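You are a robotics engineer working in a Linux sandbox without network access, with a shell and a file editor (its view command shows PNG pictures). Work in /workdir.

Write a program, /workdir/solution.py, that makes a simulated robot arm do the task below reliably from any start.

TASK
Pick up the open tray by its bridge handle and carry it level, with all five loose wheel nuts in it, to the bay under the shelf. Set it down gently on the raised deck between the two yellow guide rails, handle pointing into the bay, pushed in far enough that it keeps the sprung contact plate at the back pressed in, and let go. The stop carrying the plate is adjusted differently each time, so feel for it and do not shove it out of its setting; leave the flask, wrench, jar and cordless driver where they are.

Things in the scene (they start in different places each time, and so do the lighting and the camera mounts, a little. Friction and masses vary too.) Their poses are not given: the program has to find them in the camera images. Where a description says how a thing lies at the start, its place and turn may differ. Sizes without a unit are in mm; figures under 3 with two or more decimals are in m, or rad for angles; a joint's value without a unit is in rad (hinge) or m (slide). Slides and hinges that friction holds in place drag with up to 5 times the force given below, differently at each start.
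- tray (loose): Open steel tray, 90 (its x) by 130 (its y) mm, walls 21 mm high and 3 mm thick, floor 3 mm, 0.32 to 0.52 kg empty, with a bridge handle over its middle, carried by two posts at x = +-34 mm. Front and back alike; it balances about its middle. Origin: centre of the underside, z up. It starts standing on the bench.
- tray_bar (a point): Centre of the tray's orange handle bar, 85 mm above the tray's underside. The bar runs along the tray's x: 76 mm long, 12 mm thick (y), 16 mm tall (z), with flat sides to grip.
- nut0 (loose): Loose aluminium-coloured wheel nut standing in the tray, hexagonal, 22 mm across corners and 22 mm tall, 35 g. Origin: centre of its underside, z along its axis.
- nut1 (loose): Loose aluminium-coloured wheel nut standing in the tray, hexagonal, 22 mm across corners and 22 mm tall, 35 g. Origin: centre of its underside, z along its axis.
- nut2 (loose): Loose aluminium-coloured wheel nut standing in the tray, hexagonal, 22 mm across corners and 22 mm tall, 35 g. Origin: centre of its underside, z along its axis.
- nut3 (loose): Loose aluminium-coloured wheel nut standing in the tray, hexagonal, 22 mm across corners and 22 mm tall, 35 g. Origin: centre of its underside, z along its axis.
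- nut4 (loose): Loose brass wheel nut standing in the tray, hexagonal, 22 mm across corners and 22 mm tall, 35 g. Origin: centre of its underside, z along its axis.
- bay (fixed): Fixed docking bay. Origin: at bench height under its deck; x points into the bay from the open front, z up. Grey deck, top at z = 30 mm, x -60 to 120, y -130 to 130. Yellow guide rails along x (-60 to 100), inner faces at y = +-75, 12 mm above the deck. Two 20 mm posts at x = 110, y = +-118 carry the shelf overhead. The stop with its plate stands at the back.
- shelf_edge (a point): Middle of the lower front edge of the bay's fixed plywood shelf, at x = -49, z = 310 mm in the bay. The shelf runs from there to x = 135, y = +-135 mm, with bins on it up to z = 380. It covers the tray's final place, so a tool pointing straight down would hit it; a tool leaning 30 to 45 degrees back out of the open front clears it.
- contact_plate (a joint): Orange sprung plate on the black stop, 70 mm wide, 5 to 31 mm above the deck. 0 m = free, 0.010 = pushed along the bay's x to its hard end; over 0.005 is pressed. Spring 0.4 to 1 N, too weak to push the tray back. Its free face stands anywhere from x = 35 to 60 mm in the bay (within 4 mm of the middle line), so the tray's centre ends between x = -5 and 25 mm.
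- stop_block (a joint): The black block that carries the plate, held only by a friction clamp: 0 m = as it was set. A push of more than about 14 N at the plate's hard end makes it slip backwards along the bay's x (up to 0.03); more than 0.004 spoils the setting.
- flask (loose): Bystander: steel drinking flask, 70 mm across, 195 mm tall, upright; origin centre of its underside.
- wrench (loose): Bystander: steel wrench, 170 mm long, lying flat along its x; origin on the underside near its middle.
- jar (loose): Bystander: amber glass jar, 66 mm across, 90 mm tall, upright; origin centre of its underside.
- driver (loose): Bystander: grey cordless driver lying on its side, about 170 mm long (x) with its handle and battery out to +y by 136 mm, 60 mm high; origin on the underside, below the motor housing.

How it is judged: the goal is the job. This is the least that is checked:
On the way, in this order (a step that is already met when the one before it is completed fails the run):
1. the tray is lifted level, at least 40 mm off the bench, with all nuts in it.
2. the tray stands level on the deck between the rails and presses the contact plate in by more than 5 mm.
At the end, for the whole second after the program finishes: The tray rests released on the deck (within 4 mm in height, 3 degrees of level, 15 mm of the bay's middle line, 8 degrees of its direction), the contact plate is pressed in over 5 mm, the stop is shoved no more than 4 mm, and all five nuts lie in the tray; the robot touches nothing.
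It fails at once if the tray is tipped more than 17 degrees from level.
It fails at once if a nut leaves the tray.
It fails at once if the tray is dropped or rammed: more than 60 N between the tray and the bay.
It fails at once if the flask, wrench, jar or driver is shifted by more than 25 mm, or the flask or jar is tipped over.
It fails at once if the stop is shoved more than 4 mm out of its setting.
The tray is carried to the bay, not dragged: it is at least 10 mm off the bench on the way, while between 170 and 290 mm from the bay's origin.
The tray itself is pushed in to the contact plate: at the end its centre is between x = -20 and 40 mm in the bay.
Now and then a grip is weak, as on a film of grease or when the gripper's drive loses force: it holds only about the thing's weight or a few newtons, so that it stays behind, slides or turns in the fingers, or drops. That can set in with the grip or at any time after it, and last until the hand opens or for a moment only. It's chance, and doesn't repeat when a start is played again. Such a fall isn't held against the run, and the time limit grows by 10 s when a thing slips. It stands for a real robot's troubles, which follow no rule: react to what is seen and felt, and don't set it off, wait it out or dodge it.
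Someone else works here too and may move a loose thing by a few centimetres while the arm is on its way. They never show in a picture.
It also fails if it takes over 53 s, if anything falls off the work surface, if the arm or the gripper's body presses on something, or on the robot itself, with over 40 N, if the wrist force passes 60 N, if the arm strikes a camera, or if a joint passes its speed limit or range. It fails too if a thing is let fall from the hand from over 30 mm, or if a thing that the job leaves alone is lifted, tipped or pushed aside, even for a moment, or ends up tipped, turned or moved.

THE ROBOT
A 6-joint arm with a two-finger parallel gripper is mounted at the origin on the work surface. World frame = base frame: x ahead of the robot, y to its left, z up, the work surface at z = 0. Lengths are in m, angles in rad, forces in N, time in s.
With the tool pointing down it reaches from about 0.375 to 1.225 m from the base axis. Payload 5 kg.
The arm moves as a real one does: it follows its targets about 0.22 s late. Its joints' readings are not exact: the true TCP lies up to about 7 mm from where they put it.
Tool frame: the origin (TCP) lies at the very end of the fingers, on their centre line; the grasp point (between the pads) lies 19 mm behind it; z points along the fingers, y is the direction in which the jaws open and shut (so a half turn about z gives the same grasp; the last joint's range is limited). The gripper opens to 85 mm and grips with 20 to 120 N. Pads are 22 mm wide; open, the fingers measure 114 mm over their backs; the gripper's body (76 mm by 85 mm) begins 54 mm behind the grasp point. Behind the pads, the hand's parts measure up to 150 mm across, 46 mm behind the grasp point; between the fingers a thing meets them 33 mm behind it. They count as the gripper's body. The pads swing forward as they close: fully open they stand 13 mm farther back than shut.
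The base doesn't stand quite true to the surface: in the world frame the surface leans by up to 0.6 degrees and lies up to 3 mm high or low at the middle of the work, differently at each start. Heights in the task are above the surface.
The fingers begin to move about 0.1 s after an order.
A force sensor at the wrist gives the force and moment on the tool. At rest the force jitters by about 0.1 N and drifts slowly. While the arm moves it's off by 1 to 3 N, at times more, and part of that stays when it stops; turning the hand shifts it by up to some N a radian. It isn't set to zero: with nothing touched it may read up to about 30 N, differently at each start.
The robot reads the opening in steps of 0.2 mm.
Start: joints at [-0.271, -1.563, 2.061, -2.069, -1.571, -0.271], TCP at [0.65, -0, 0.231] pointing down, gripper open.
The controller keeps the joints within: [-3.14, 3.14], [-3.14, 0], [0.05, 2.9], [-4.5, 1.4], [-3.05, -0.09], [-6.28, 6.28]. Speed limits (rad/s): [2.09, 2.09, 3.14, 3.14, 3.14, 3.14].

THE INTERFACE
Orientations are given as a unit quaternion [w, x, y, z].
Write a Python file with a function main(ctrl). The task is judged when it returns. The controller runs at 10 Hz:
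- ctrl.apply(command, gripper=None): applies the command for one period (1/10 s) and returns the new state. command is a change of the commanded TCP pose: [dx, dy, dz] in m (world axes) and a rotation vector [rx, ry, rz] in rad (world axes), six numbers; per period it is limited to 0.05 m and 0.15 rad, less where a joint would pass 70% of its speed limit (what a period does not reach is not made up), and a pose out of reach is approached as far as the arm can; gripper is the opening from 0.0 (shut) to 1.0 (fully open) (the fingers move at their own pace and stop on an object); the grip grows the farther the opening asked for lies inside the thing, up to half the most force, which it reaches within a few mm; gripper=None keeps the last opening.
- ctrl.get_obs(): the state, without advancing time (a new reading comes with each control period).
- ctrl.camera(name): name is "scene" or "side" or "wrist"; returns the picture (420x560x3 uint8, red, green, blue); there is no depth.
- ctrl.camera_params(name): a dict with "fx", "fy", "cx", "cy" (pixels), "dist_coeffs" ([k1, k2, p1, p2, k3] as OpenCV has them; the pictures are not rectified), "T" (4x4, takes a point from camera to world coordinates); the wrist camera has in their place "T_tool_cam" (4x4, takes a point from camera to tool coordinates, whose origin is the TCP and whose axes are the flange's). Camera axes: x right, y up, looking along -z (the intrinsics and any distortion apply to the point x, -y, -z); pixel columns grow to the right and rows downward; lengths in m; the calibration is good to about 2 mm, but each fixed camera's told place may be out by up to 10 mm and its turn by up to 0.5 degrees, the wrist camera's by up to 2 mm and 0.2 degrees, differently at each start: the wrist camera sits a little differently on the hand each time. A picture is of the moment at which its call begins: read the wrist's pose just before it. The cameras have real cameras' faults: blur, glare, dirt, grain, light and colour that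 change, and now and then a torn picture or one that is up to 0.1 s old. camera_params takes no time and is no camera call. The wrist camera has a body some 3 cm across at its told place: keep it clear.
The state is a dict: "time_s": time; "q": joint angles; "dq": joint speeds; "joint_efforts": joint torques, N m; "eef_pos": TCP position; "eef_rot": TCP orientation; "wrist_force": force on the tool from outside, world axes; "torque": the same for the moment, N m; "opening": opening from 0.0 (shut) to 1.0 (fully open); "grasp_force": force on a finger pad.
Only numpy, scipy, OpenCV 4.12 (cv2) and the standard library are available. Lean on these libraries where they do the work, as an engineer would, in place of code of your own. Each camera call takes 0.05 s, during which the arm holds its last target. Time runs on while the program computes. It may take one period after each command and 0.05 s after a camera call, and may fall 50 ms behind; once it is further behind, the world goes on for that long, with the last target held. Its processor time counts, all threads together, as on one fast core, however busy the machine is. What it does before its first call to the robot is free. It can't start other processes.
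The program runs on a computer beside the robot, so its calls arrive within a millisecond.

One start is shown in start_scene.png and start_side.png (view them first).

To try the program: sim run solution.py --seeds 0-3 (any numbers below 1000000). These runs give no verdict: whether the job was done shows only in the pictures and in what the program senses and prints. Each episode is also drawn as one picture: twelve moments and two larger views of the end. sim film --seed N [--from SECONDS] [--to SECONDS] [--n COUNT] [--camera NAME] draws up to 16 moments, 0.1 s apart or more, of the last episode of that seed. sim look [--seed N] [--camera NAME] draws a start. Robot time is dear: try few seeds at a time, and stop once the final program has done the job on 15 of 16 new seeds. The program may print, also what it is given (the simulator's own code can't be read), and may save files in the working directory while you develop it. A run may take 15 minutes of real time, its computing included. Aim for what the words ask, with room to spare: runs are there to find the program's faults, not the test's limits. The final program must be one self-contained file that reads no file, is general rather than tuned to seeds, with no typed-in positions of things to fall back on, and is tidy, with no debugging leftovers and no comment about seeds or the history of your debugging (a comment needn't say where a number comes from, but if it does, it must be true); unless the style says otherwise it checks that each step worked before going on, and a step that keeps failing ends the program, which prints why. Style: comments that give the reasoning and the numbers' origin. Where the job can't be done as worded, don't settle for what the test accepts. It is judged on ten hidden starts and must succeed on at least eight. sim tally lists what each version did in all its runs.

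View /workdir/start_scene.png

View /workdir/start_side.png

```bash
cd /workdir; ls -la; sim --help; sim run --help; sim look --help; sim film --help; python3 -V; nproc
```

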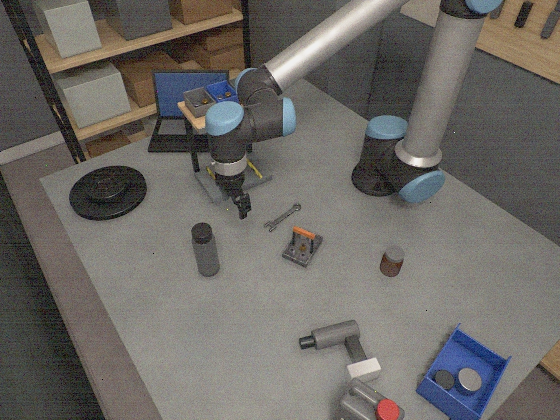

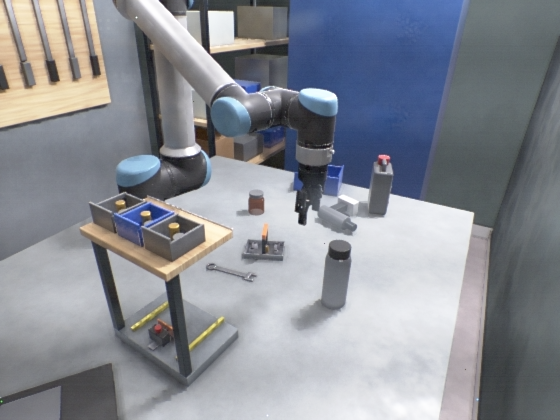

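```text
total 780
drwxr-xr-x  3 agent agent   4096 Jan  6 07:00 .
drwxr-xr-x 23 root  root    4096 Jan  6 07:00 ..
drwxr-xr-x  2 agent agent   4096 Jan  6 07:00 pics
-rw-r--r--  1 agent agent 484763 Jan  1  1970 start_scene.png
-rw-r--r--  1 agent agent 295808 Jan  1  1970 start_side.png
usage: sim [-h] {run,look,film,tally} ...

positional arguments:
  {run,look,film,tally}

options:
  -h, --help            show this help message and exit
usage: sim run [-h] [--seeds SEEDS] [--film] program

positional arguments:
  program

options:
  -h, --help     show this help message and exit
  --seeds SEEDS
  --film
usage: sim look [-h] [--seed SEED] [--camera CAMERA]

options:
  -h, --help       show this help message and exit
  --seed SEED
  --camera CAMERA
usage: sim film [-h] [--seed SEED] [--from START] [--to STOP] [--n N]
                [--camera CAMERA]

options:
  -h, --help       show this help message and exit
  --seed SEED
  --from START
  --to STOP
  --n N
  --camera CAMERA
Python 3.13.15
4
```

```bash
cd /workdir; for s in 0 1 2 3 4 5; do for c in scene side wrist; do sim look --seed $s --camera $c; done; done; ls pics; python3 -c "import cv2, scipy, numpy; print(cv2.__version__, scipy.__version__, numpy.__version__)"; pip list 2>/dev/null
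```

```text
picture: /workdir/pics/look_1.png
picture: /workdir/pics/look_2.png
picture: /workdir/pics/look_3.png
picture: /workdir/pics/look_4.png
picture: /workdir/pics/look_5.png
picture: /workdir/pics/look_6.png
picture: /workdir/pics/look_7.png
picture: /workdir/pics/look_8.png
picture: /workdir/pics/look_9.png
picture: /workdir/pics/look_10.png
picture: /workdir/pics/look_11.png
picture: /workdir/pics/look_12.png
picture: /workdir/pics/look_13.png
picture: /workdir/pics/look_14.png
picture: /workdir/pics/look_15.png
picture: /workdir/pics/look_16.png
picture: /workdir/pics/look_17.png
picture: /workdir/pics/look_18.png
look_1.png
look_10.png
look_11.png
look_12.png
look_13.png
look_14.png
look_15.png
look_16.png
look_17.png
look_18.png
look_2.png
look_3.png
look_4.png
look_5.png
look_6.png
look_7.png
look_8.png
look_9.png
4.12.0 1.16.1 2.3.5
```

```bash
cd /workdir; python3 -c "
import cv2,numpy as np
I=[cv2.imread(f'pics/look_{i}.png') for i in range(1,19)]
print([i.shape for i in I])
for k in range(2):
  cv2.imwrite(f'm{k}.png',np.vstack([np.hstack(I[9*k+3*j:9*k+3*j+3]) for j in range(3)]))
"
```

View /workdir/m0.png

View /workdir/m1.png

```text
[(420, 560, 3), (420, 560, 3), (420, 560, 3), (420, 560, 3), (420, 560, 3), (420, 560, 3), (420, 560, 3), (420, 560, 3), (420, 560, 3), (420, 560, 3), (420, 560, 3), (420, 560, 3), (420, 560, 3), (420, 560, 3), (420, 560, 3), (420, 560, 3), (420, 560, 3), (420, 560, 3)]
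```

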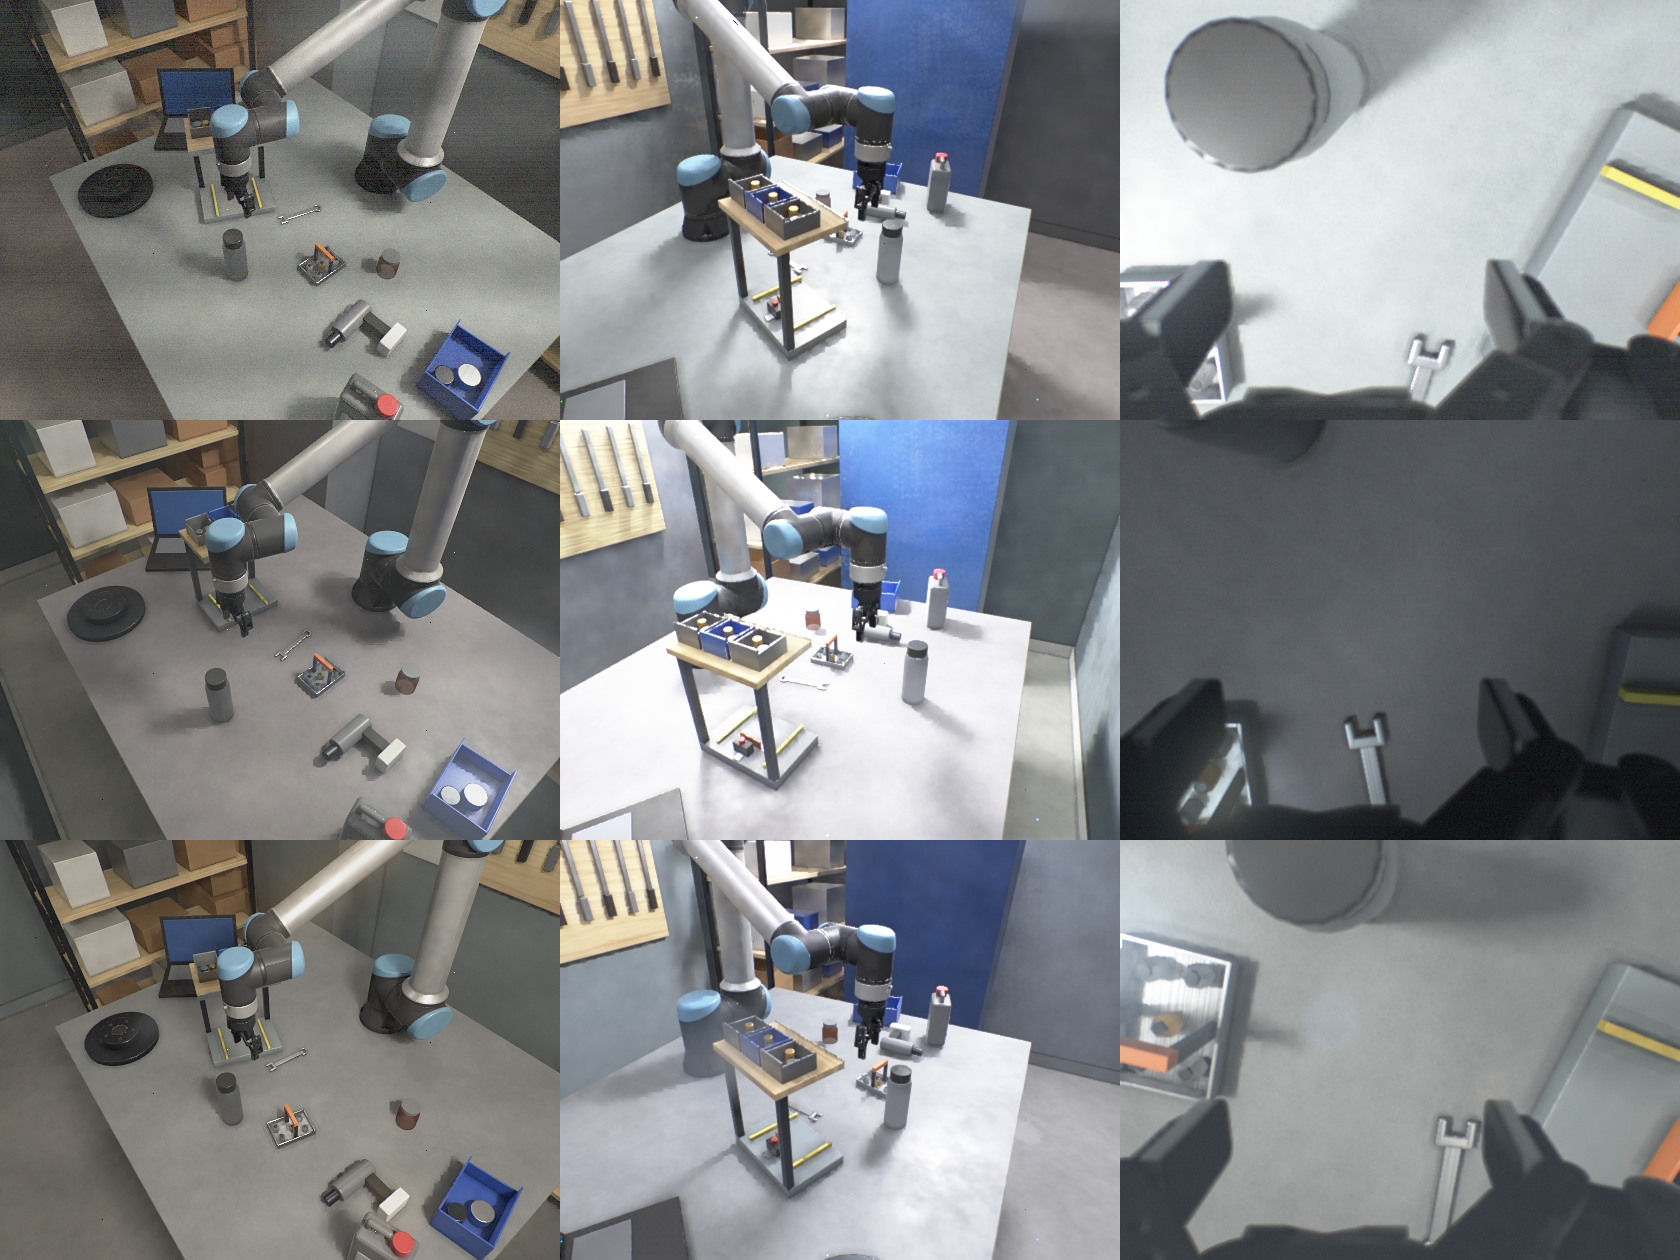

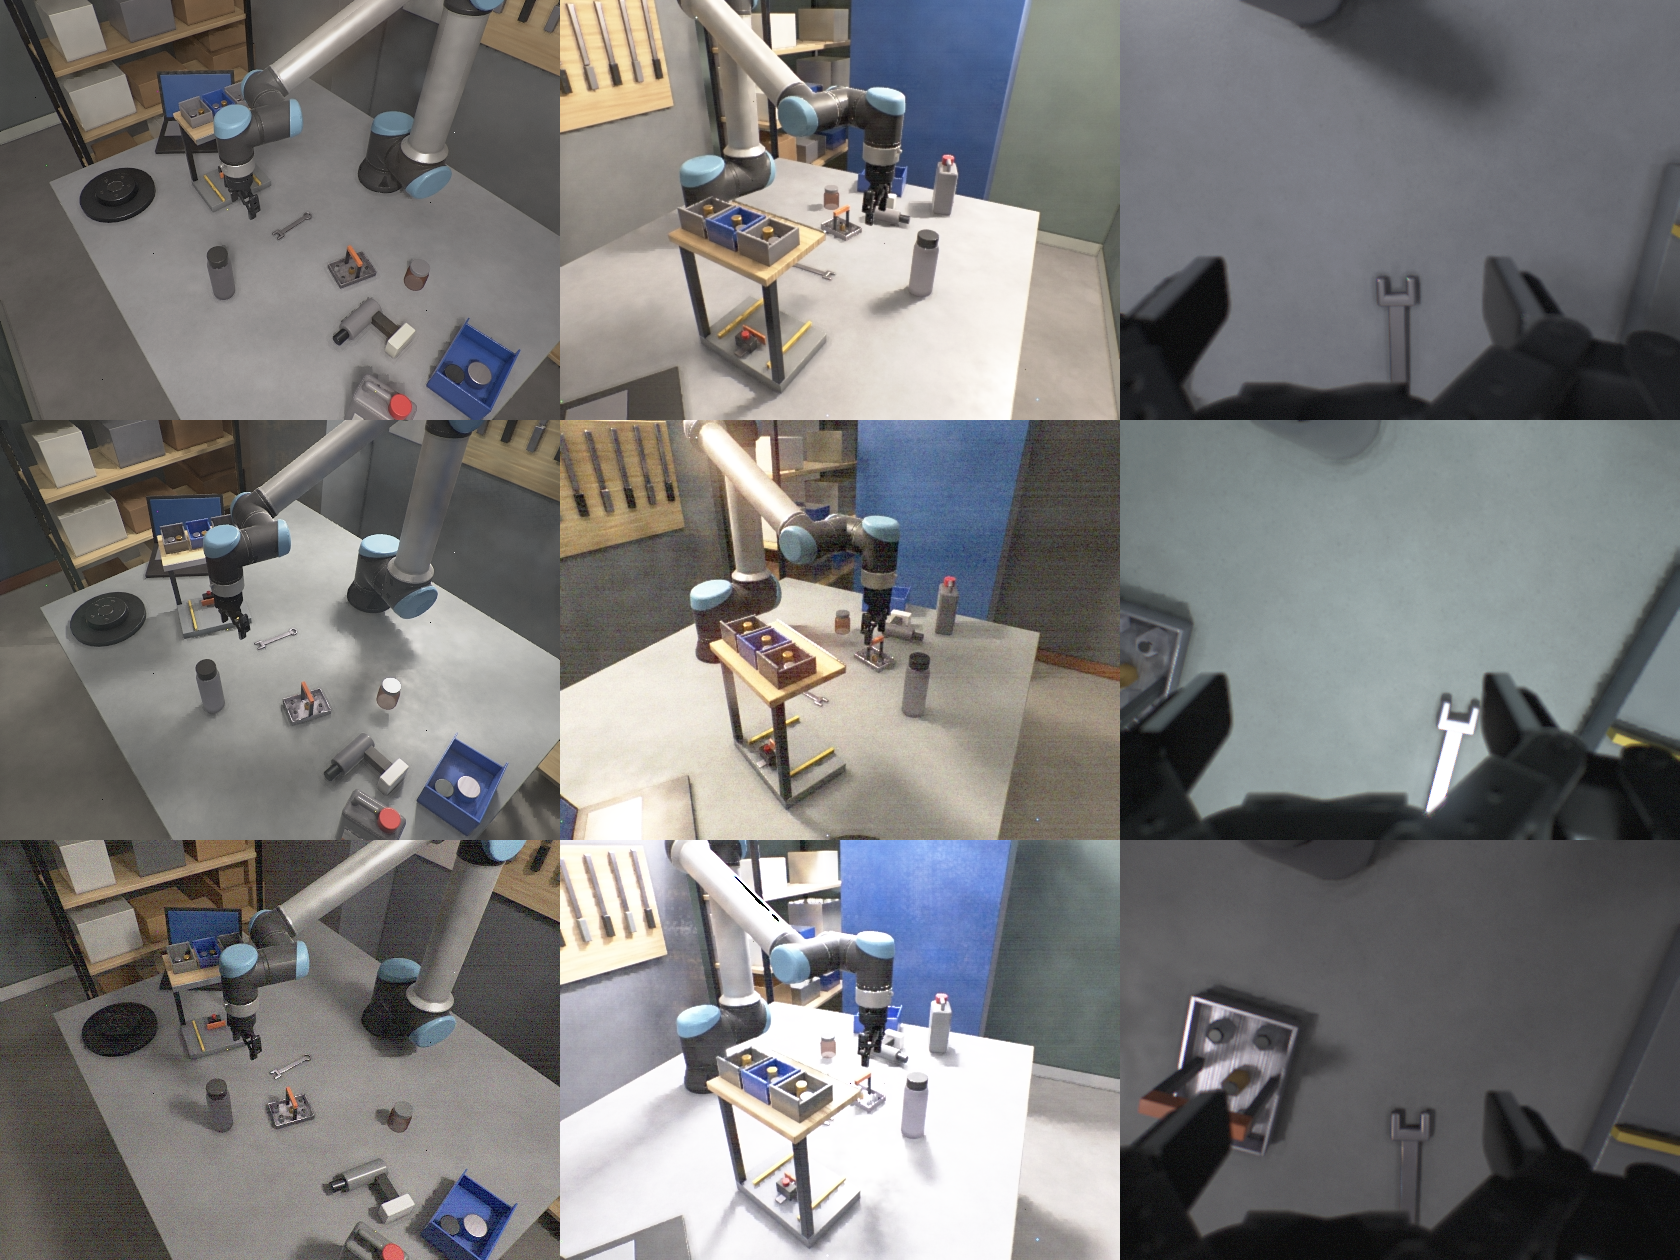

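```bash
cd /workdir; mkdir -p d; cat > probe.py <<'E'
import numpy as np, pickle, time, os
def main(ctrl):
    np.set_printoptions(precision=4,suppress=True)
    o=ctrl.get_obs(); print(o)
    D={'o':o}
    for c in ['scene','side','wrist']:
        p=ctrl.camera_params(c); print(c,p); D[c]=(p,[ctrl.camera(c) for _ in range(3)])
    for i in range(14):
        o=ctrl.apply([0,0,0.02 if i<5 else 0,0,0,0],0.4); print(o['time_s'],o['eef_pos'],o['wrist_force'],o['torque'],o['opening'],o['grasp_force'])
    pickle.dump(D,open('d/probe.pkl','wb'))
E
sim run probe.py --seeds 0; ls d pics
```

```text
seed 0: ran (3.15 s)
  peaks (forces smoothed over 0.04 s; joint_speed as a share of its limit): {'wrist_N': 1.34, 'joint_speed': 0.12}
  printed:
    {'time_s': 0.0, 'q': array([-0.271 , -1.5633,  2.0612, -2.0688, -1.5708, -0.271 ]), 'dq': array([ 0.0011, -0.0008, -0.0029, -0.0006, -0.0024, -0.0002]), 'joint_efforts': array([ -0.2526, -41.9666, -41.3061,  -4.1382,  -0.0176,   0.0149]), 'eef_pos': array([ 0.65  , -0.    ,  0.2313]), 'eef_rot': array([0., 1., 0., 0.]), 'wrist_force': array([  5.0939,   9.9544, -16.6841]), 'torque': array([ 0.1828, -0.1374, -0.0248]), 'grasp_force': 0.0, 'opening': 1.000327868852459}
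    scene {'fx': 405.74333333333334, 'fy': 405.88916666666665, 'cx': 281.18, 'cy': 209.58166666666665, 'dist_coeffs': array([ 0.0087, -0.0566, -0.0003,  0.0001,  0.0376]), 'T': array([[-0.8001, -0.4382,  0.4097,  1.0336],
           [ 0.5998, -0.6007,  0.5287,  0.7185],
           [ 0.0144,  0.6687,  0.7434,  1.1383],
           [ 0.    ,  0.    ,  0.    ,  1.    ]])}
    side {'fx': 376.80125, 'fy': 376.74, 'cx': 274.90625, 'cy': 213.9625, 'dist_coeffs': array([-0.0498,  0.0519, -0.0003,  0.0008, -0.0152]), 'T': array([[ 0.8805, -0.2289,  0.415 ,  0.9996],
           [ 0.4738,  0.4051, -0.7819, -0.8629],
           [ 0.0109,  0.8851,  0.4652,  0.7244],
           [ 0.    ,  0.    ,  0.    ,  1.    ]])}
    wrist {'fx': 428.39124999999996, 'fy': 428.39124999999996, 'cx': 276.79625000000004, 'cy': 189.97875, 'dist_coeffs': array([0., 0., 0., 0., 0.]), 'T_tool_cam': array([[ 0.0014,  0.9635,  0.2677,  0.0658],
           [ 1.    , -0.0016,  0.0004,  0.0142],
           [ 0.0008,  0.2677, -0.9635, -0.143 ],
           [ 0.    ,  0.    ,  0.    ,  1.    ]])}
    0.55 [0.6499 0.     0.2317] [  5.0073   9.9291 -18.2677] [ 0.1939 -0.1351 -0.0317] 1.000327868852459 0.0
    0.65 [0.6498 0.     0.2382] [  4.7415  10.8077 -17.8805] [ 0.1871 -0.1458 -0.029 ] 0.8564754098360655 0.0
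    0.75 [ 0.6501 -0.      0.252 ] [  3.7926   9.2685 -16.6787] [ 0.1795 -0.1289 -0.0261] 0.6904918032786885 0.0
    0.85 [ 0.6504 -0.0001  0.2695] [  5.1899   9.0233 -16.9128] [ 0.1703 -0.1417 -0.0206] 0.515655737704918 0.0
    0.95 [ 0.6505 -0.0001  0.2885] [  4.5679   9.1227 -17.5552] [ 0.1735 -0.1331 -0.0295] 0.4005737704918033 0.0
    1.05 [ 0.6506 -0.0002  0.3078] [  4.9882  10.0999 -15.5146] [ 0.1755 -0.1415 -0.0243] 0.4005737704918033 0.0
    1.15 [ 0.6507 -0.0002  0.3212] [  5.4686  10.0725 -15.8079] [ 0.1883 -0.1463 -0.0256] 0.4005737704918033 0.0
    1.25 [ 0.6504 -0.0001  0.3273] [  4.8898  10.0388 -16.4213] [ 0.1838 -0.1243 -0.0312] 0.4005737704918033 0.0
    1.35 [ 0.6502 -0.      0.3297] [  4.9974  10.0205 -16.8829] [ 0.1806 -0.1293 -0.0181] 0.4005737704918033 0.0
    1.45 [ 0.6501 -0.      0.3307] [  5.0046   9.9102 -16.7734] [ 0.1868 -0.1068 -0.0269] 0.4005737704918033 0.0
    1.55 [ 0.6501 -0.      0.3311] [  5.1402  10.012  -16.9098] [ 0.1854 -0.1353 -0.0297] 0.4005737704918033 0.0
    1.65 [ 0.65   -0.      0.3312] [  5.111   10.3209 -16.8133] [ 0.1741 -0.1515 -0.0143] 0.4005737704918033 0.0
    1.75 [ 0.65   -0.      0.3313] [  5.4229  10.1285 -17.1126] [ 0.1818 -0.129  -0.0239] 0.4005737704918033 0.0
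    1.85 [ 0.65   -0.      0.3313] [  5.2938  10.4152 -17.0202] [ 0.1768 -0.1333 -0.0167] 0.4005737704918033 0.0
seed 0 drawn, picture: /workdir/pics/film_1_0.png
1 run
d:
probe.pkl

pics:
film_1_0.png
look_1.png
look_10.png
look_11.png
look_12.png
look_13.png
look_14.png
look_15.png
look_16.png
look_17.png
look_18.png
look_2.png
look_3.png
look_4.png
look_5.png
look_6.png
look_7.png
look_8.png
look_9.png
```

```bash
cd /workdir; python3 -c "
import cv2,numpy as np,pickle
D=pickle.load(open('d/probe.pkl','rb'))
a=np.mean(D['scene'][1],0).astype('u1')[:,:,::-1]; b=np.mean(D['side'][1],0).astype('u1')[:,:,::-1]
A=cv2.resize(a[60:300,170:410],None,fx=4,fy=4,interpolation=cv2.INTER_CUBIC);B=cv2.resize(b[140:380,130:370],None,fx=4,fy=4,interpolation=cv2.INTER_CUBIC)
cv2.imwrite('m0.png',np.hstack([A,B]))
"
```

View /workdir/m0.png

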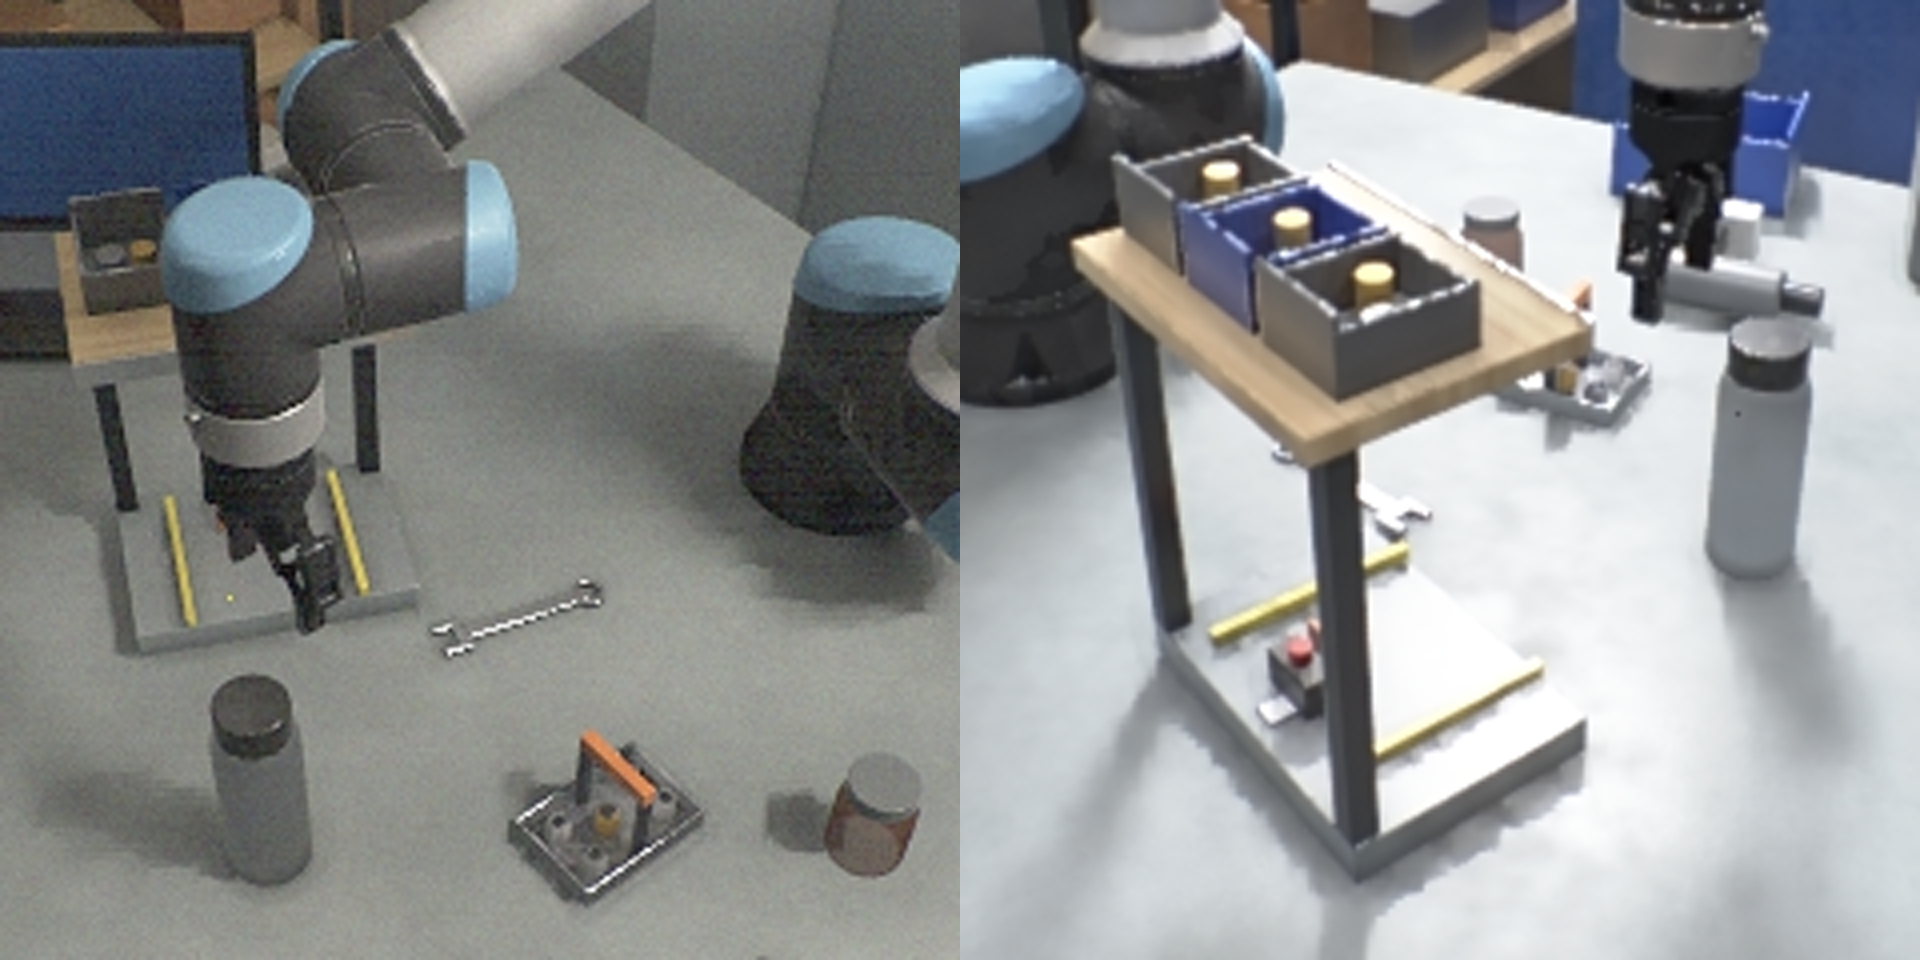

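```bash
cd /workdir; cat > geo.py <<'E'
import cv2,numpy as np,pickle
from scipy.optimize import least_squares
from scipy.spatial.transform import Rotation as Ro
np.set_printoptions(precision=3,suppress=True)
D=pickle.load(open('d/probe.pkl','rb'))
def bp(c,u,v,z):
    p=D[c][0];K=np.array([[p['fx'],0,p['cx']],[0,p['fy'],p['cy']],[0,0,1]])
    x,y=cv2.undistortPoints(np.array([[[u,v]]],float),K,p['dist_coeffs'])[0,0]
    d=p['T'][:3,:3]@[x,-y,-1];o=p['T'][:3,3];return o+d*(z-o[2])/d[2]
S=lambda u,v,z:bp('scene',170+u/4,60+v/4,z)
for n,a in dict(r1f=(190,625,.04),r1b=(170,497,.04),r2f=(365,590,.04),r2b=(333,472,.04),b1=(588,737,.09),b2=(650,797,.09),fl=(252,708,.195),jar=(884,785,.09)).items(): print(n,S(*a))
# other seeds, with seed 0's camera (rough)
dh=[(0,.1807,np.pi/2),(-.6127,0,0),(-.57155,0,0),(0,.17415,np.pi/2),(0,.11985,-np.pi/2),(0,.289,0)]
def fk(q):
    T=np.diag([-1.,-1,1,1]);L=[T]
    for (a,d,al),t in zip(dh,q):
        c,s=np.cos(t),np.sin(t);ca,sa=np.cos(al),np.sin(al)
        T=T@np.array([[c,-s*ca,s*sa,a*c],[s,c*ca,-c*sa,a*s],[0,sa,ca,d],[0,0,0,1]]);L.append(T)
    return L
q0=D['o']['q']
for T in fk(q0):print(T[:3,3])
print(fk(q0)[-1])
E
python3 geo.py
```

```text
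r1f [ 0.632 -0.171  0.04 ]
r1b [ 0.563 -0.323  0.04 ]
r2f [ 0.481 -0.114  0.04 ]
r2b [ 0.417 -0.26   0.04 ]
b1 [0.453 0.162 0.09 ]
b2 [0.451 0.236 0.09 ]
fl [0.693 0.051 0.195]
jar [0.294 0.337 0.09 ]
[0. 0. 0.]
[0.    0.    0.181]
[ 0.004 -0.001  0.793]
[ 0.488 -0.136  0.52 ]
[0.535 0.032 0.52 ]
[0.65 0.   0.52]
[0.65  0.    0.231]
[[ 0.    -1.     0.     0.65 ]
 [-1.    -0.    -0.     0.   ]
 [ 0.    -0.    -1.     0.231]
 [ 0.     0.     0.     1.   ]]
```

```bash
cd /workdir; cat >> geo.py <<'E'
Rz=lambda a:Ro.from_euler('z',a).as_matrix()
F=fk(q0)[-1][:3,:3].T@np.diag([1.,-1,-1])
def ik(p,R,q):
    def f(q):
        T=fk(q)[-1];return np.r_[T[:3,3]-p,Ro.from_matrix(T[:3,:3]@F@R.T).as_rotvec()]
    return least_squares(f,q).x
def toolR(yaw,a,roll=0):
    z=np.array([np.sin(a),0,-np.cos(a)]);x=np.array([np.cos(a),0,np.sin(a)])
    return Rz(yaw)@np.c_[x,np.cross(z,x),z]
def boxd(P,lo,hi): return np.linalg.norm(np.maximum(0,np.maximum(lo-P,P-hi)),axis=1)
print()
for bx,by,yaw in [(.53,-.2,-114),(.55,-.25,-100),(.55,-.3,-85),(.5,-.3,-120),(.55,-.3,-70)]:
  for a in [30,35,40,45,50,55]:
    y=np.radians(yaw);A=np.radians(a);o=np.array([bx,by,0])
    R=toolR(y,A);p=o+Rz(y)@[.025,0,.115]+.019*R[:,2]
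    q=ik(p,R,q0+[-.2,0,0,0,0,1.5]);L=fk(q)
    ax=L[3][:3,2];w1=L[3][:3,3];w2=L[4][:3,3];w3=L[5][:3,3];el=L[2][:3,3]
    caps={'w1':(w1+ax*.009,w1+ax*.169,.05),'fore':(w1+ax*.039,el+ax*.039,.043),'w2':(w2,w3,.046),'w3':(w3,p-.1*R[:,2],.046),'cam':(p+R@[.066,.014,-.143],)*2+(.02,)}
    s=''
    for n,(u,v,r) in caps.items():
        P=(np.linspace(u,v,60)-o)@Rz(y)
        s+=f' {n} {1000*(boxd(P,[-.049,-.135,.31],[.135,.135,.38]).min()-r):.0f}'
    print(yaw,a,q,s,(w1+ax*.009-o)@Rz(y))
E
python3 geo.py | tail -30
```

```text
-114 30 [-0.475 -1.446  2.334 -2.492 -2.094  1.506]  w1 -50 fore -43 w2 15 w3 -13 cam 35 [ 0.048 -0.129  0.345]
-114 35 [-0.439 -1.419  2.331 -2.497 -2.182  1.546]  w1 -50 fore -43 w2 35 w3 5 cam 36 [ 0.033 -0.123  0.334]
-114 40 [-0.406 -1.391  2.328 -2.497 -2.269  1.588]  w1 -50 fore -43 w2 52 w3 23 cam 38 [ 0.018 -0.118  0.323]
-114 45 [-0.376 -1.362  2.324 -2.49  -2.355  1.632]  w1 -50 fore -43 w2 66 w3 40 cam 41 [ 0.004 -0.112  0.311]
-114 50 [-0.348 -1.331  2.319 -2.475 -2.441  1.681]  w1 -39 fore -43 w2 79 w3 56 cam 45 [-0.009 -0.107  0.299]
-114 55 [-0.324 -1.3    2.314 -2.449 -2.524  1.736]  w1 -26 fore -43 w2 92 w3 71 cam 50 [-0.02  -0.102  0.286]
-100 30 [-0.545 -1.4    2.337 -2.713 -2.056  1.149]  w1 -36 fore -20 w2 15 w3 -13 cam 35 [ 0.001 -0.169  0.324]
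-100 35 [-0.512 -1.373  2.346 -2.772 -2.143  1.166]  w1 -34 fore -23 w2 35 w3 5 cam 36 [-0.013 -0.165  0.309]
-100 40 [-0.48  -1.341  2.354 -2.831 -2.231  1.18 ]  w1 -25 fore -19 w2 54 w3 23 cam 38 [-0.026 -0.161  0.292]
-100 45 [-0.451 -1.304  2.36  -2.893 -2.319  1.19 ]  w1 -10 fore -7 w2 71 w3 40 cam 41 [-0.039 -0.156  0.274]
-100 50 [-0.423 -1.263  2.364 -2.957 -2.408  1.195]  w1 8 fore 5 w2 89 w3 56 cam 45 [-0.05  -0.152  0.255]
-100 55 [-0.398 -1.216  2.366 -3.028 -2.496  1.193]  w1 28 fore 16 w2 107 w3 71 cam 50 [-0.06  -0.148  0.234]
-85 30 [-0.648 -1.377  2.362 -2.925 -1.951  0.764]  w1 3 fore 10 w2 15 w3 -13 cam 35 [-0.062 -0.194  0.306]
-85 35 [-0.62  -1.346  2.381 -3.033 -2.022  0.764]  w1 14 fore 22 w2 35 w3 5 cam 36 [-0.075 -0.19   0.287]
-85 40 [-0.593 -1.308  2.396 -3.145 -2.094  0.758]  w1 27 fore 39 w2 54 w3 23 cam 38 [-0.087 -0.186  0.266]
-85 45 [-0.567 -1.262  2.408 -3.264 -2.166  0.745]  w1 44 fore 54 w2 71 w3 40 cam 41 [-0.097 -0.182  0.244]
-85 50 [-0.543 -1.209  2.415 -3.389 -2.238  0.722]  w1 65 fore 65 w2 89 w3 56 cam 45 [-0.106 -0.177  0.22 ]
-85 55 [-0.52  -1.149  2.417 -3.523 -2.309  0.69 ]  w1 87 fore 73 w2 107 w3 71 cam 50 [-0.114 -0.171  0.194]
-120 30 [-0.652 -1.424  2.322 -2.542 -2.09   1.423]  w1 -50 fore -42 w2 15 w3 -13 cam 35 [ 0.038 -0.14   0.34 ]
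-120 35 [-0.617 -1.398  2.322 -2.56  -2.179  1.456]  w1 -50 fore -43 w2 35 w3 5 cam 36 [ 0.023 -0.135  0.328]
-120 40 [-0.585 -1.37   2.322 -2.574 -2.267  1.491]  w1 -50 fore -43 w2 54 w3 23 cam 38 [ 0.009 -0.13   0.316]
-120 45 [-0.555 -1.34   2.321 -2.583 -2.356  1.527]  w1 -42 fore -43 w2 71 w3 40 cam 41 [-0.005 -0.125  0.302]
-120 50 [-0.527 -1.308  2.319 -2.586 -2.444  1.565]  w1 -28 fore -42 w2 89 w3 56 cam 45 [-0.017 -0.12   0.288]
-120 55 [-0.503 -1.275  2.317 -2.583 -2.53   1.607]  w1 -13 fore -33 w2 103 w3 71 cam 50 [-0.029 -0.116  0.273]
-70 30 [-0.689 -1.383  2.404 -3.053 -1.827  0.472]  w1 43 fore 50 w2 15 w3 -13 cam 35 [-0.119 -0.197  0.295]
-70 35 [-0.669 -1.35   2.429 -3.187 -1.877  0.468]  w1 57 fore 66 w2 35 w3 5 cam 36 [-0.131 -0.195  0.275]
-70 40 [-0.649 -1.309  2.45  -3.327 -1.926  0.458]  w1 73 fore 84 w2 54 w3 23 cam 38 [-0.141 -0.192  0.253]
-70 45 [-0.63  -1.258  2.466 -3.472 -1.976  0.444]  w1 90 fore 99 w2 71 w3 40 cam 41 [-0.15  -0.189  0.229]
-70 50 [-0.611 -1.2    2.476 -3.621 -2.026  0.423]  w1 109 fore 109 w2 89 w3 56 cam 45 [-0.157 -0.184  0.205]
-70 55 [-0.593 -1.135  2.48  -3.773 -2.073  0.395]  w1 129 fore 114 w2 107 w3 71 cam 50 [-0.163 -0.18   0.179]
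```

```bash
cd /workdir; cat > geo2.py <<'E'
exec(open('geo.py').read().split('print()\n')[0].replace('print(','(lambda *a:0)('))
p=D['wrist'][0];T=np.eye(4);T[:3,:3]=np.diag([1,-1,-1]);T[:3,3]=[.65,0,.2313];p['T']=T@p['T_tool_cam']
for s,(a,b) in enumerate([((484,170),(556,203)),((501,273),(556,277)),((478,185),(556,212)),((548,230),(559,231)),((490,314),(559,338)),((494,293),(559,308))]):
    A=bp('wrist',*a,.042);B=bp('wrist',*b,.042);y=np.arctan2(*(B-A)[1::-1]);print(s,A+Rz(y)@[.06,-.079,0],np.degrees(y))
def clear(bx,by,yaw,a,dx=.025,back=0,dy=0):
    y=np.radians(yaw);A=np.radians(a);o=np.array([bx,by,0])
    R=toolR(y+np.radians(dy),A);p=o+Rz(y)@[dx,0,.115]+(.019-back)*R[:,2]
    q=ik(p,R,q0+[-.2,0,0,-.5,-.5,1.5]);L=fk(q)
    ax=L[3][:3,2];w1=L[3][:3,3];w2=L[4][:3,3];w3=L[5][:3,3];el=L[2][:3,3]
    caps={'w1':(w1+ax*.009,w1+ax*.169,.05),'fore':(w1+ax*.039,el+ax*.039,.043),'w3':(w3,p-.1*R[:,2],.046)}
    s=''
    for n,(u,v,r) in caps.items():
        P=(np.linspace(u,v,160)-o)@Rz(y)
        s+=f' {n} {1000*(boxd(P,[-.049,-.135,.31],[.135,.135,.38]).min()-r):.0f}'
    print(yaw,a,q,s,(w1+ax*.009-o)@Rz(y))
if __name__=='__main__':
  for b in [(.53,-.2,-114),(.55,-.28,-120),(.55,-.28,-105),(.55,-.28,-92)]:
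    for a in [45,55,60,65,70,75,80]: clear(*b,a,back=.008)
E
python3 geo2.py
```

```text
0 [ 0.544 -0.202  0.042] -113.79660509552342
1 [ 0.467 -0.259  0.042] -94.40917923359855
2 [ 0.534 -0.207  0.042] -108.82991216028148
3 [ 0.505 -0.291  0.042] -95.34822531771151
4 [ 0.416 -0.23   0.042] -110.3609089210289
5 [ 0.441 -0.241  0.042] -103.83001568643255
-114 45 [-0.366 -1.372  2.317 -2.463 -2.355  1.646]  w1 -50 fore -43 w3 40 [-0.    -0.111  0.318]
-114 55 [-0.312 -1.309  2.306 -2.417 -2.523  1.755]  w1 -32 fore -40 w3 71 [-0.026 -0.1    0.292]
-114 60 [-0.29  -1.278  2.299 -2.373 -2.604  1.824]  w1 -20 fore -30 w3 86 [-0.037 -0.095  0.28 ]
-114 65 [-0.272 -1.248  2.289 -2.308 -2.683  1.908]  w1 -8 fore -22 w3 99 [-0.047 -0.089  0.268]
-114 70 [-0.257 -1.22   2.276 -2.208 -2.758  2.018]  w1 2 fore -15 w3 112 [-0.056 -0.081  0.259]
-114 75 [-0.245 -1.195  2.255 -2.056 -2.828  2.168]  w1 10 fore -10 w3 123 [-0.063 -0.07   0.252]
-114 80 [-0.236 -1.17   2.219 -1.819 -2.89   2.388]  w1 15 fore -5 w3 133 [-0.071 -0.052  0.249]
-120 45 [-0.475 -1.307  2.228 -2.443 -2.355  1.639]  w1 -50 fore -43 w3 40 [-0.001 -0.112  0.317]
-120 55 [-0.426 -1.249  2.218 -2.401 -2.524  1.74 ]  w1 -31 fore -38 w3 71 [-0.027 -0.102  0.291]
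-120 60 [-0.406 -1.22   2.211 -2.361 -2.606  1.803]  w1 -18 fore -28 w3 86 [-0.038 -0.097  0.278]
-120 65 [-0.389 -1.192  2.202 -2.3   -2.686  1.882]  w1 -6 fore -20 w3 99 [-0.048 -0.092  0.266]
-120 70 [-0.374 -1.166  2.19  -2.207 -2.763  1.985]  w1 5 fore -13 w3 112 [-0.056 -0.085  0.255]
-120 75 [-0.363 -1.142  2.171 -2.062 -2.836  2.129]  w1 14 fore -8 w3 123 [-0.064 -0.075  0.248]
-120 80 [-0.355 -1.119  2.137 -1.828 -2.9    2.345]  w1 18 fore -4 w3 133 [-0.071 -0.058  0.246]
-105 45 [-0.482 -1.304  2.32  -2.801 -2.332  1.265]  w1 -23 fore -16 w3 40 [-0.036 -0.15   0.286]
-105 55 [-0.429 -1.224  2.326 -2.907 -2.511  1.284]  w1 15 fore 10 w3 71 [-0.059 -0.142  0.247]
-105 60 [-0.407 -1.177  2.327 -2.967 -2.6    1.286]  w1 38 fore 21 w3 86 [-0.069 -0.139  0.225]
-105 65 [-0.388 -1.126  2.326 -3.034 -2.689  1.279]  w1 63 fore 30 w3 99 [-0.078 -0.136  0.201]
-105 70 [-0.372 -1.07   2.322 -3.118 -2.776  1.257]  w1 89 fore 36 w3 112 [-0.085 -0.132  0.175]
-105 75 [-0.36  -1.004  2.313 -3.231 -2.862  1.207]  w1 119 fore 39 w3 123 [-0.09  -0.128  0.146]
-105 80 [-0.351 -0.923  2.293 -3.41  -2.946  1.094]  w1 156 fore 39 w3 133 [-0.094 -0.121  0.109]
-92 45 [-0.505 -1.293  2.388 -3.091 -2.253  0.947]  w1 16 fore 28 w3 40 [-0.074 -0.172  0.262]
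-92 55 [-0.453 -1.188  2.397 -3.306 -2.417  0.912]  w1 59 fore 52 w3 71 [-0.094 -0.162  0.214]
-92 60 [-0.43  -1.124  2.394 -3.429 -2.497  0.875]  w1 85 fore 59 w3 86 [-0.102 -0.156  0.187]
-92 65 [-0.411 -1.054  2.385 -3.569 -2.574  0.819]  w1 113 fore 63 w3 99 [-0.108 -0.148  0.158]
-92 70 [-0.395 -0.978  2.366 -3.728 -2.646  0.738]  w1 144 fore 62 w3 112 [-0.112 -0.139  0.127]
-92 75 [-0.382 -0.897  2.335 -3.913 -2.71   0.621]  w1 177 fore 60 w3 123 [-0.113 -0.126  0.093]
-92 80 [-0.373 -0.814  2.289 -4.127 -2.763  0.459]  w1 210 fore 56 w3 133 [-0.112 -0.108  0.057]
```

```bash
cd /workdir; cat > geo3.py <<'E'
exec(open('geo.py').read().split('print()\n')[0].replace('print(','(lambda *a:0)('))
def proj(p,P):
    Pc=(np.asarray(P,float)-p['T'][:3,3])@p['T'][:3,:3]*[1,-1,-1]
    K=np.array([[p['fx'],0,p['cx']],[0,p['fy'],p['cy']],[0,0,1]])
    return cv2.projectPoints(Pc.reshape(-1,1,3),np.zeros(3),np.zeros(3),K,p['dist_coeffs'])[0][:,0],Pc[:,2]
L=fk(q0);ax=L[3][:3,2];w1=L[3][:3,3];w2=L[4][:3,3];w3=L[5][:3,3];el=L[2][:3,3]
out=[]
for c in ['scene','side']:
    p=D[c][0];im=cv2.resize(np.mean(D[c][1],0).astype('u1')[:,:,::-1],None,fx=2,fy=2)
    for P,r in [(w1+ax*.009,.05),(w1+ax*.039,.043),(w2,.046),(w3,.046),(.5*(w1+el)+ax*.039,.043)]:
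        u,z=proj(p,[P]);cv2.circle(im,tuple((u[0]*2).astype(int)),int(2*r*p['fx']/z[0]),(0,255,0),1)
    for z in (.31,.38):
        P=np.array([[-.049,-.135,z],[.135,-.135,z],[.135,.135,z],[-.049,.135,z]])@Rz(np.radians(-114)).T+[.538,-.2,0]
        cv2.polylines(im,[(proj(p,P)[0]*2).astype('i4')],True,(0,0,255))
    out.append(im[:600,200:1000])
cv2.imwrite('m0.png',np.hstack(out))
E
python3 geo3.py
```

View /workdir/m0.png

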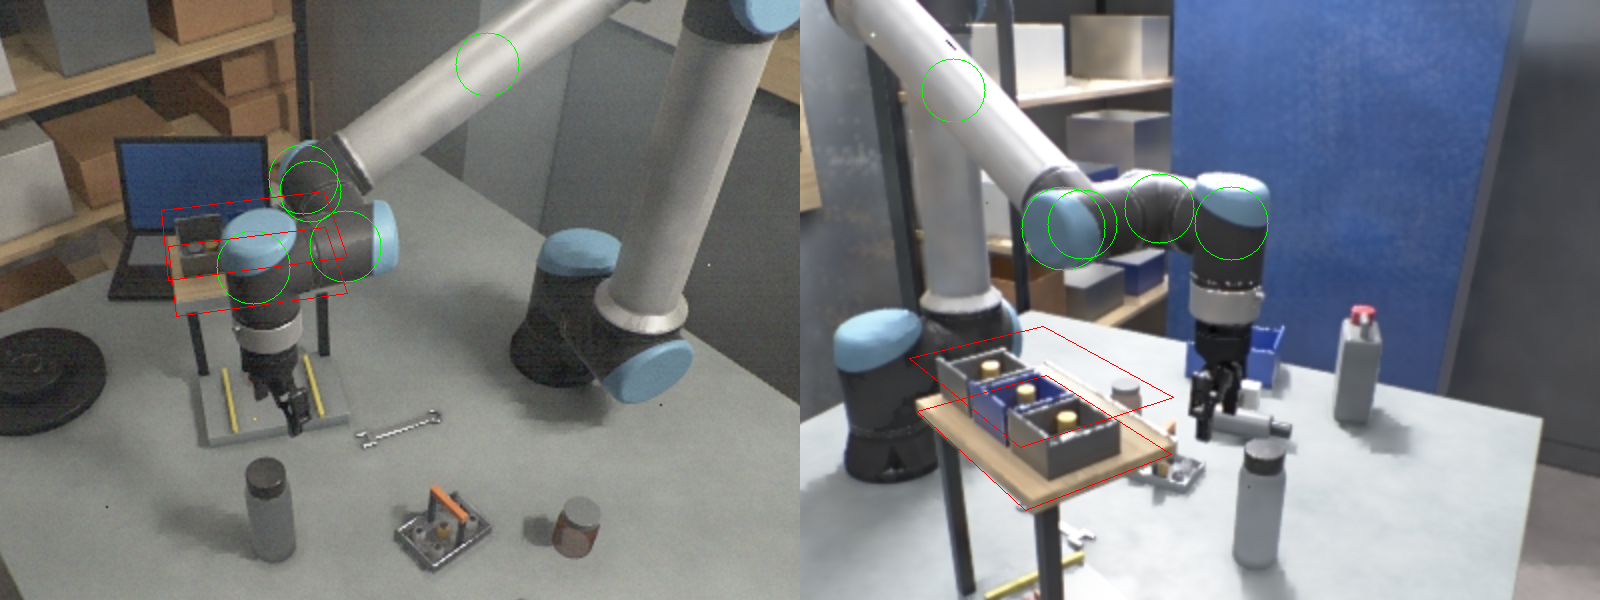

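```bash
cd /workdir; cat > probe.py <<'E'
import numpy as np, pickle, glob
def main(ctrl):
    D={'o':ctrl.get_obs()}
    for c in ['scene','side','wrist']:
        D[c]=(ctrl.camera_params(c),[ctrl.camera(c) for _ in range(3)])
    n='d/s%d.pkl'%int(abs(D['o']['wrist_force'][0])*1e5); print(n)
    pickle.dump(D,open(n,'wb'))
E
time sim run probe.py --seeds 0-23 | grep -E "^seed.*ran|pkl" | paste - - | awk '{sub(":","",$2); print "mv",$NF,"d/start"$2".pkl"}' | sh; ls d
```

```text
probe.pkl
start0.pkl
start1.pkl
start10.pkl
start11.pkl
start12.pkl
start13.pkl
start14.pkl
start15.pkl
start16.pkl
start17.pkl
start18.pkl
start19.pkl
start2.pkl
start20.pkl
start21.pkl
start22.pkl
start23.pkl
start3.pkl
start4.pkl
start5.pkl
start6.pkl
start7.pkl
start8.pkl
start9.pkl

real	0m31.824s
user	0m0.067s
sys	0m0.010s
```

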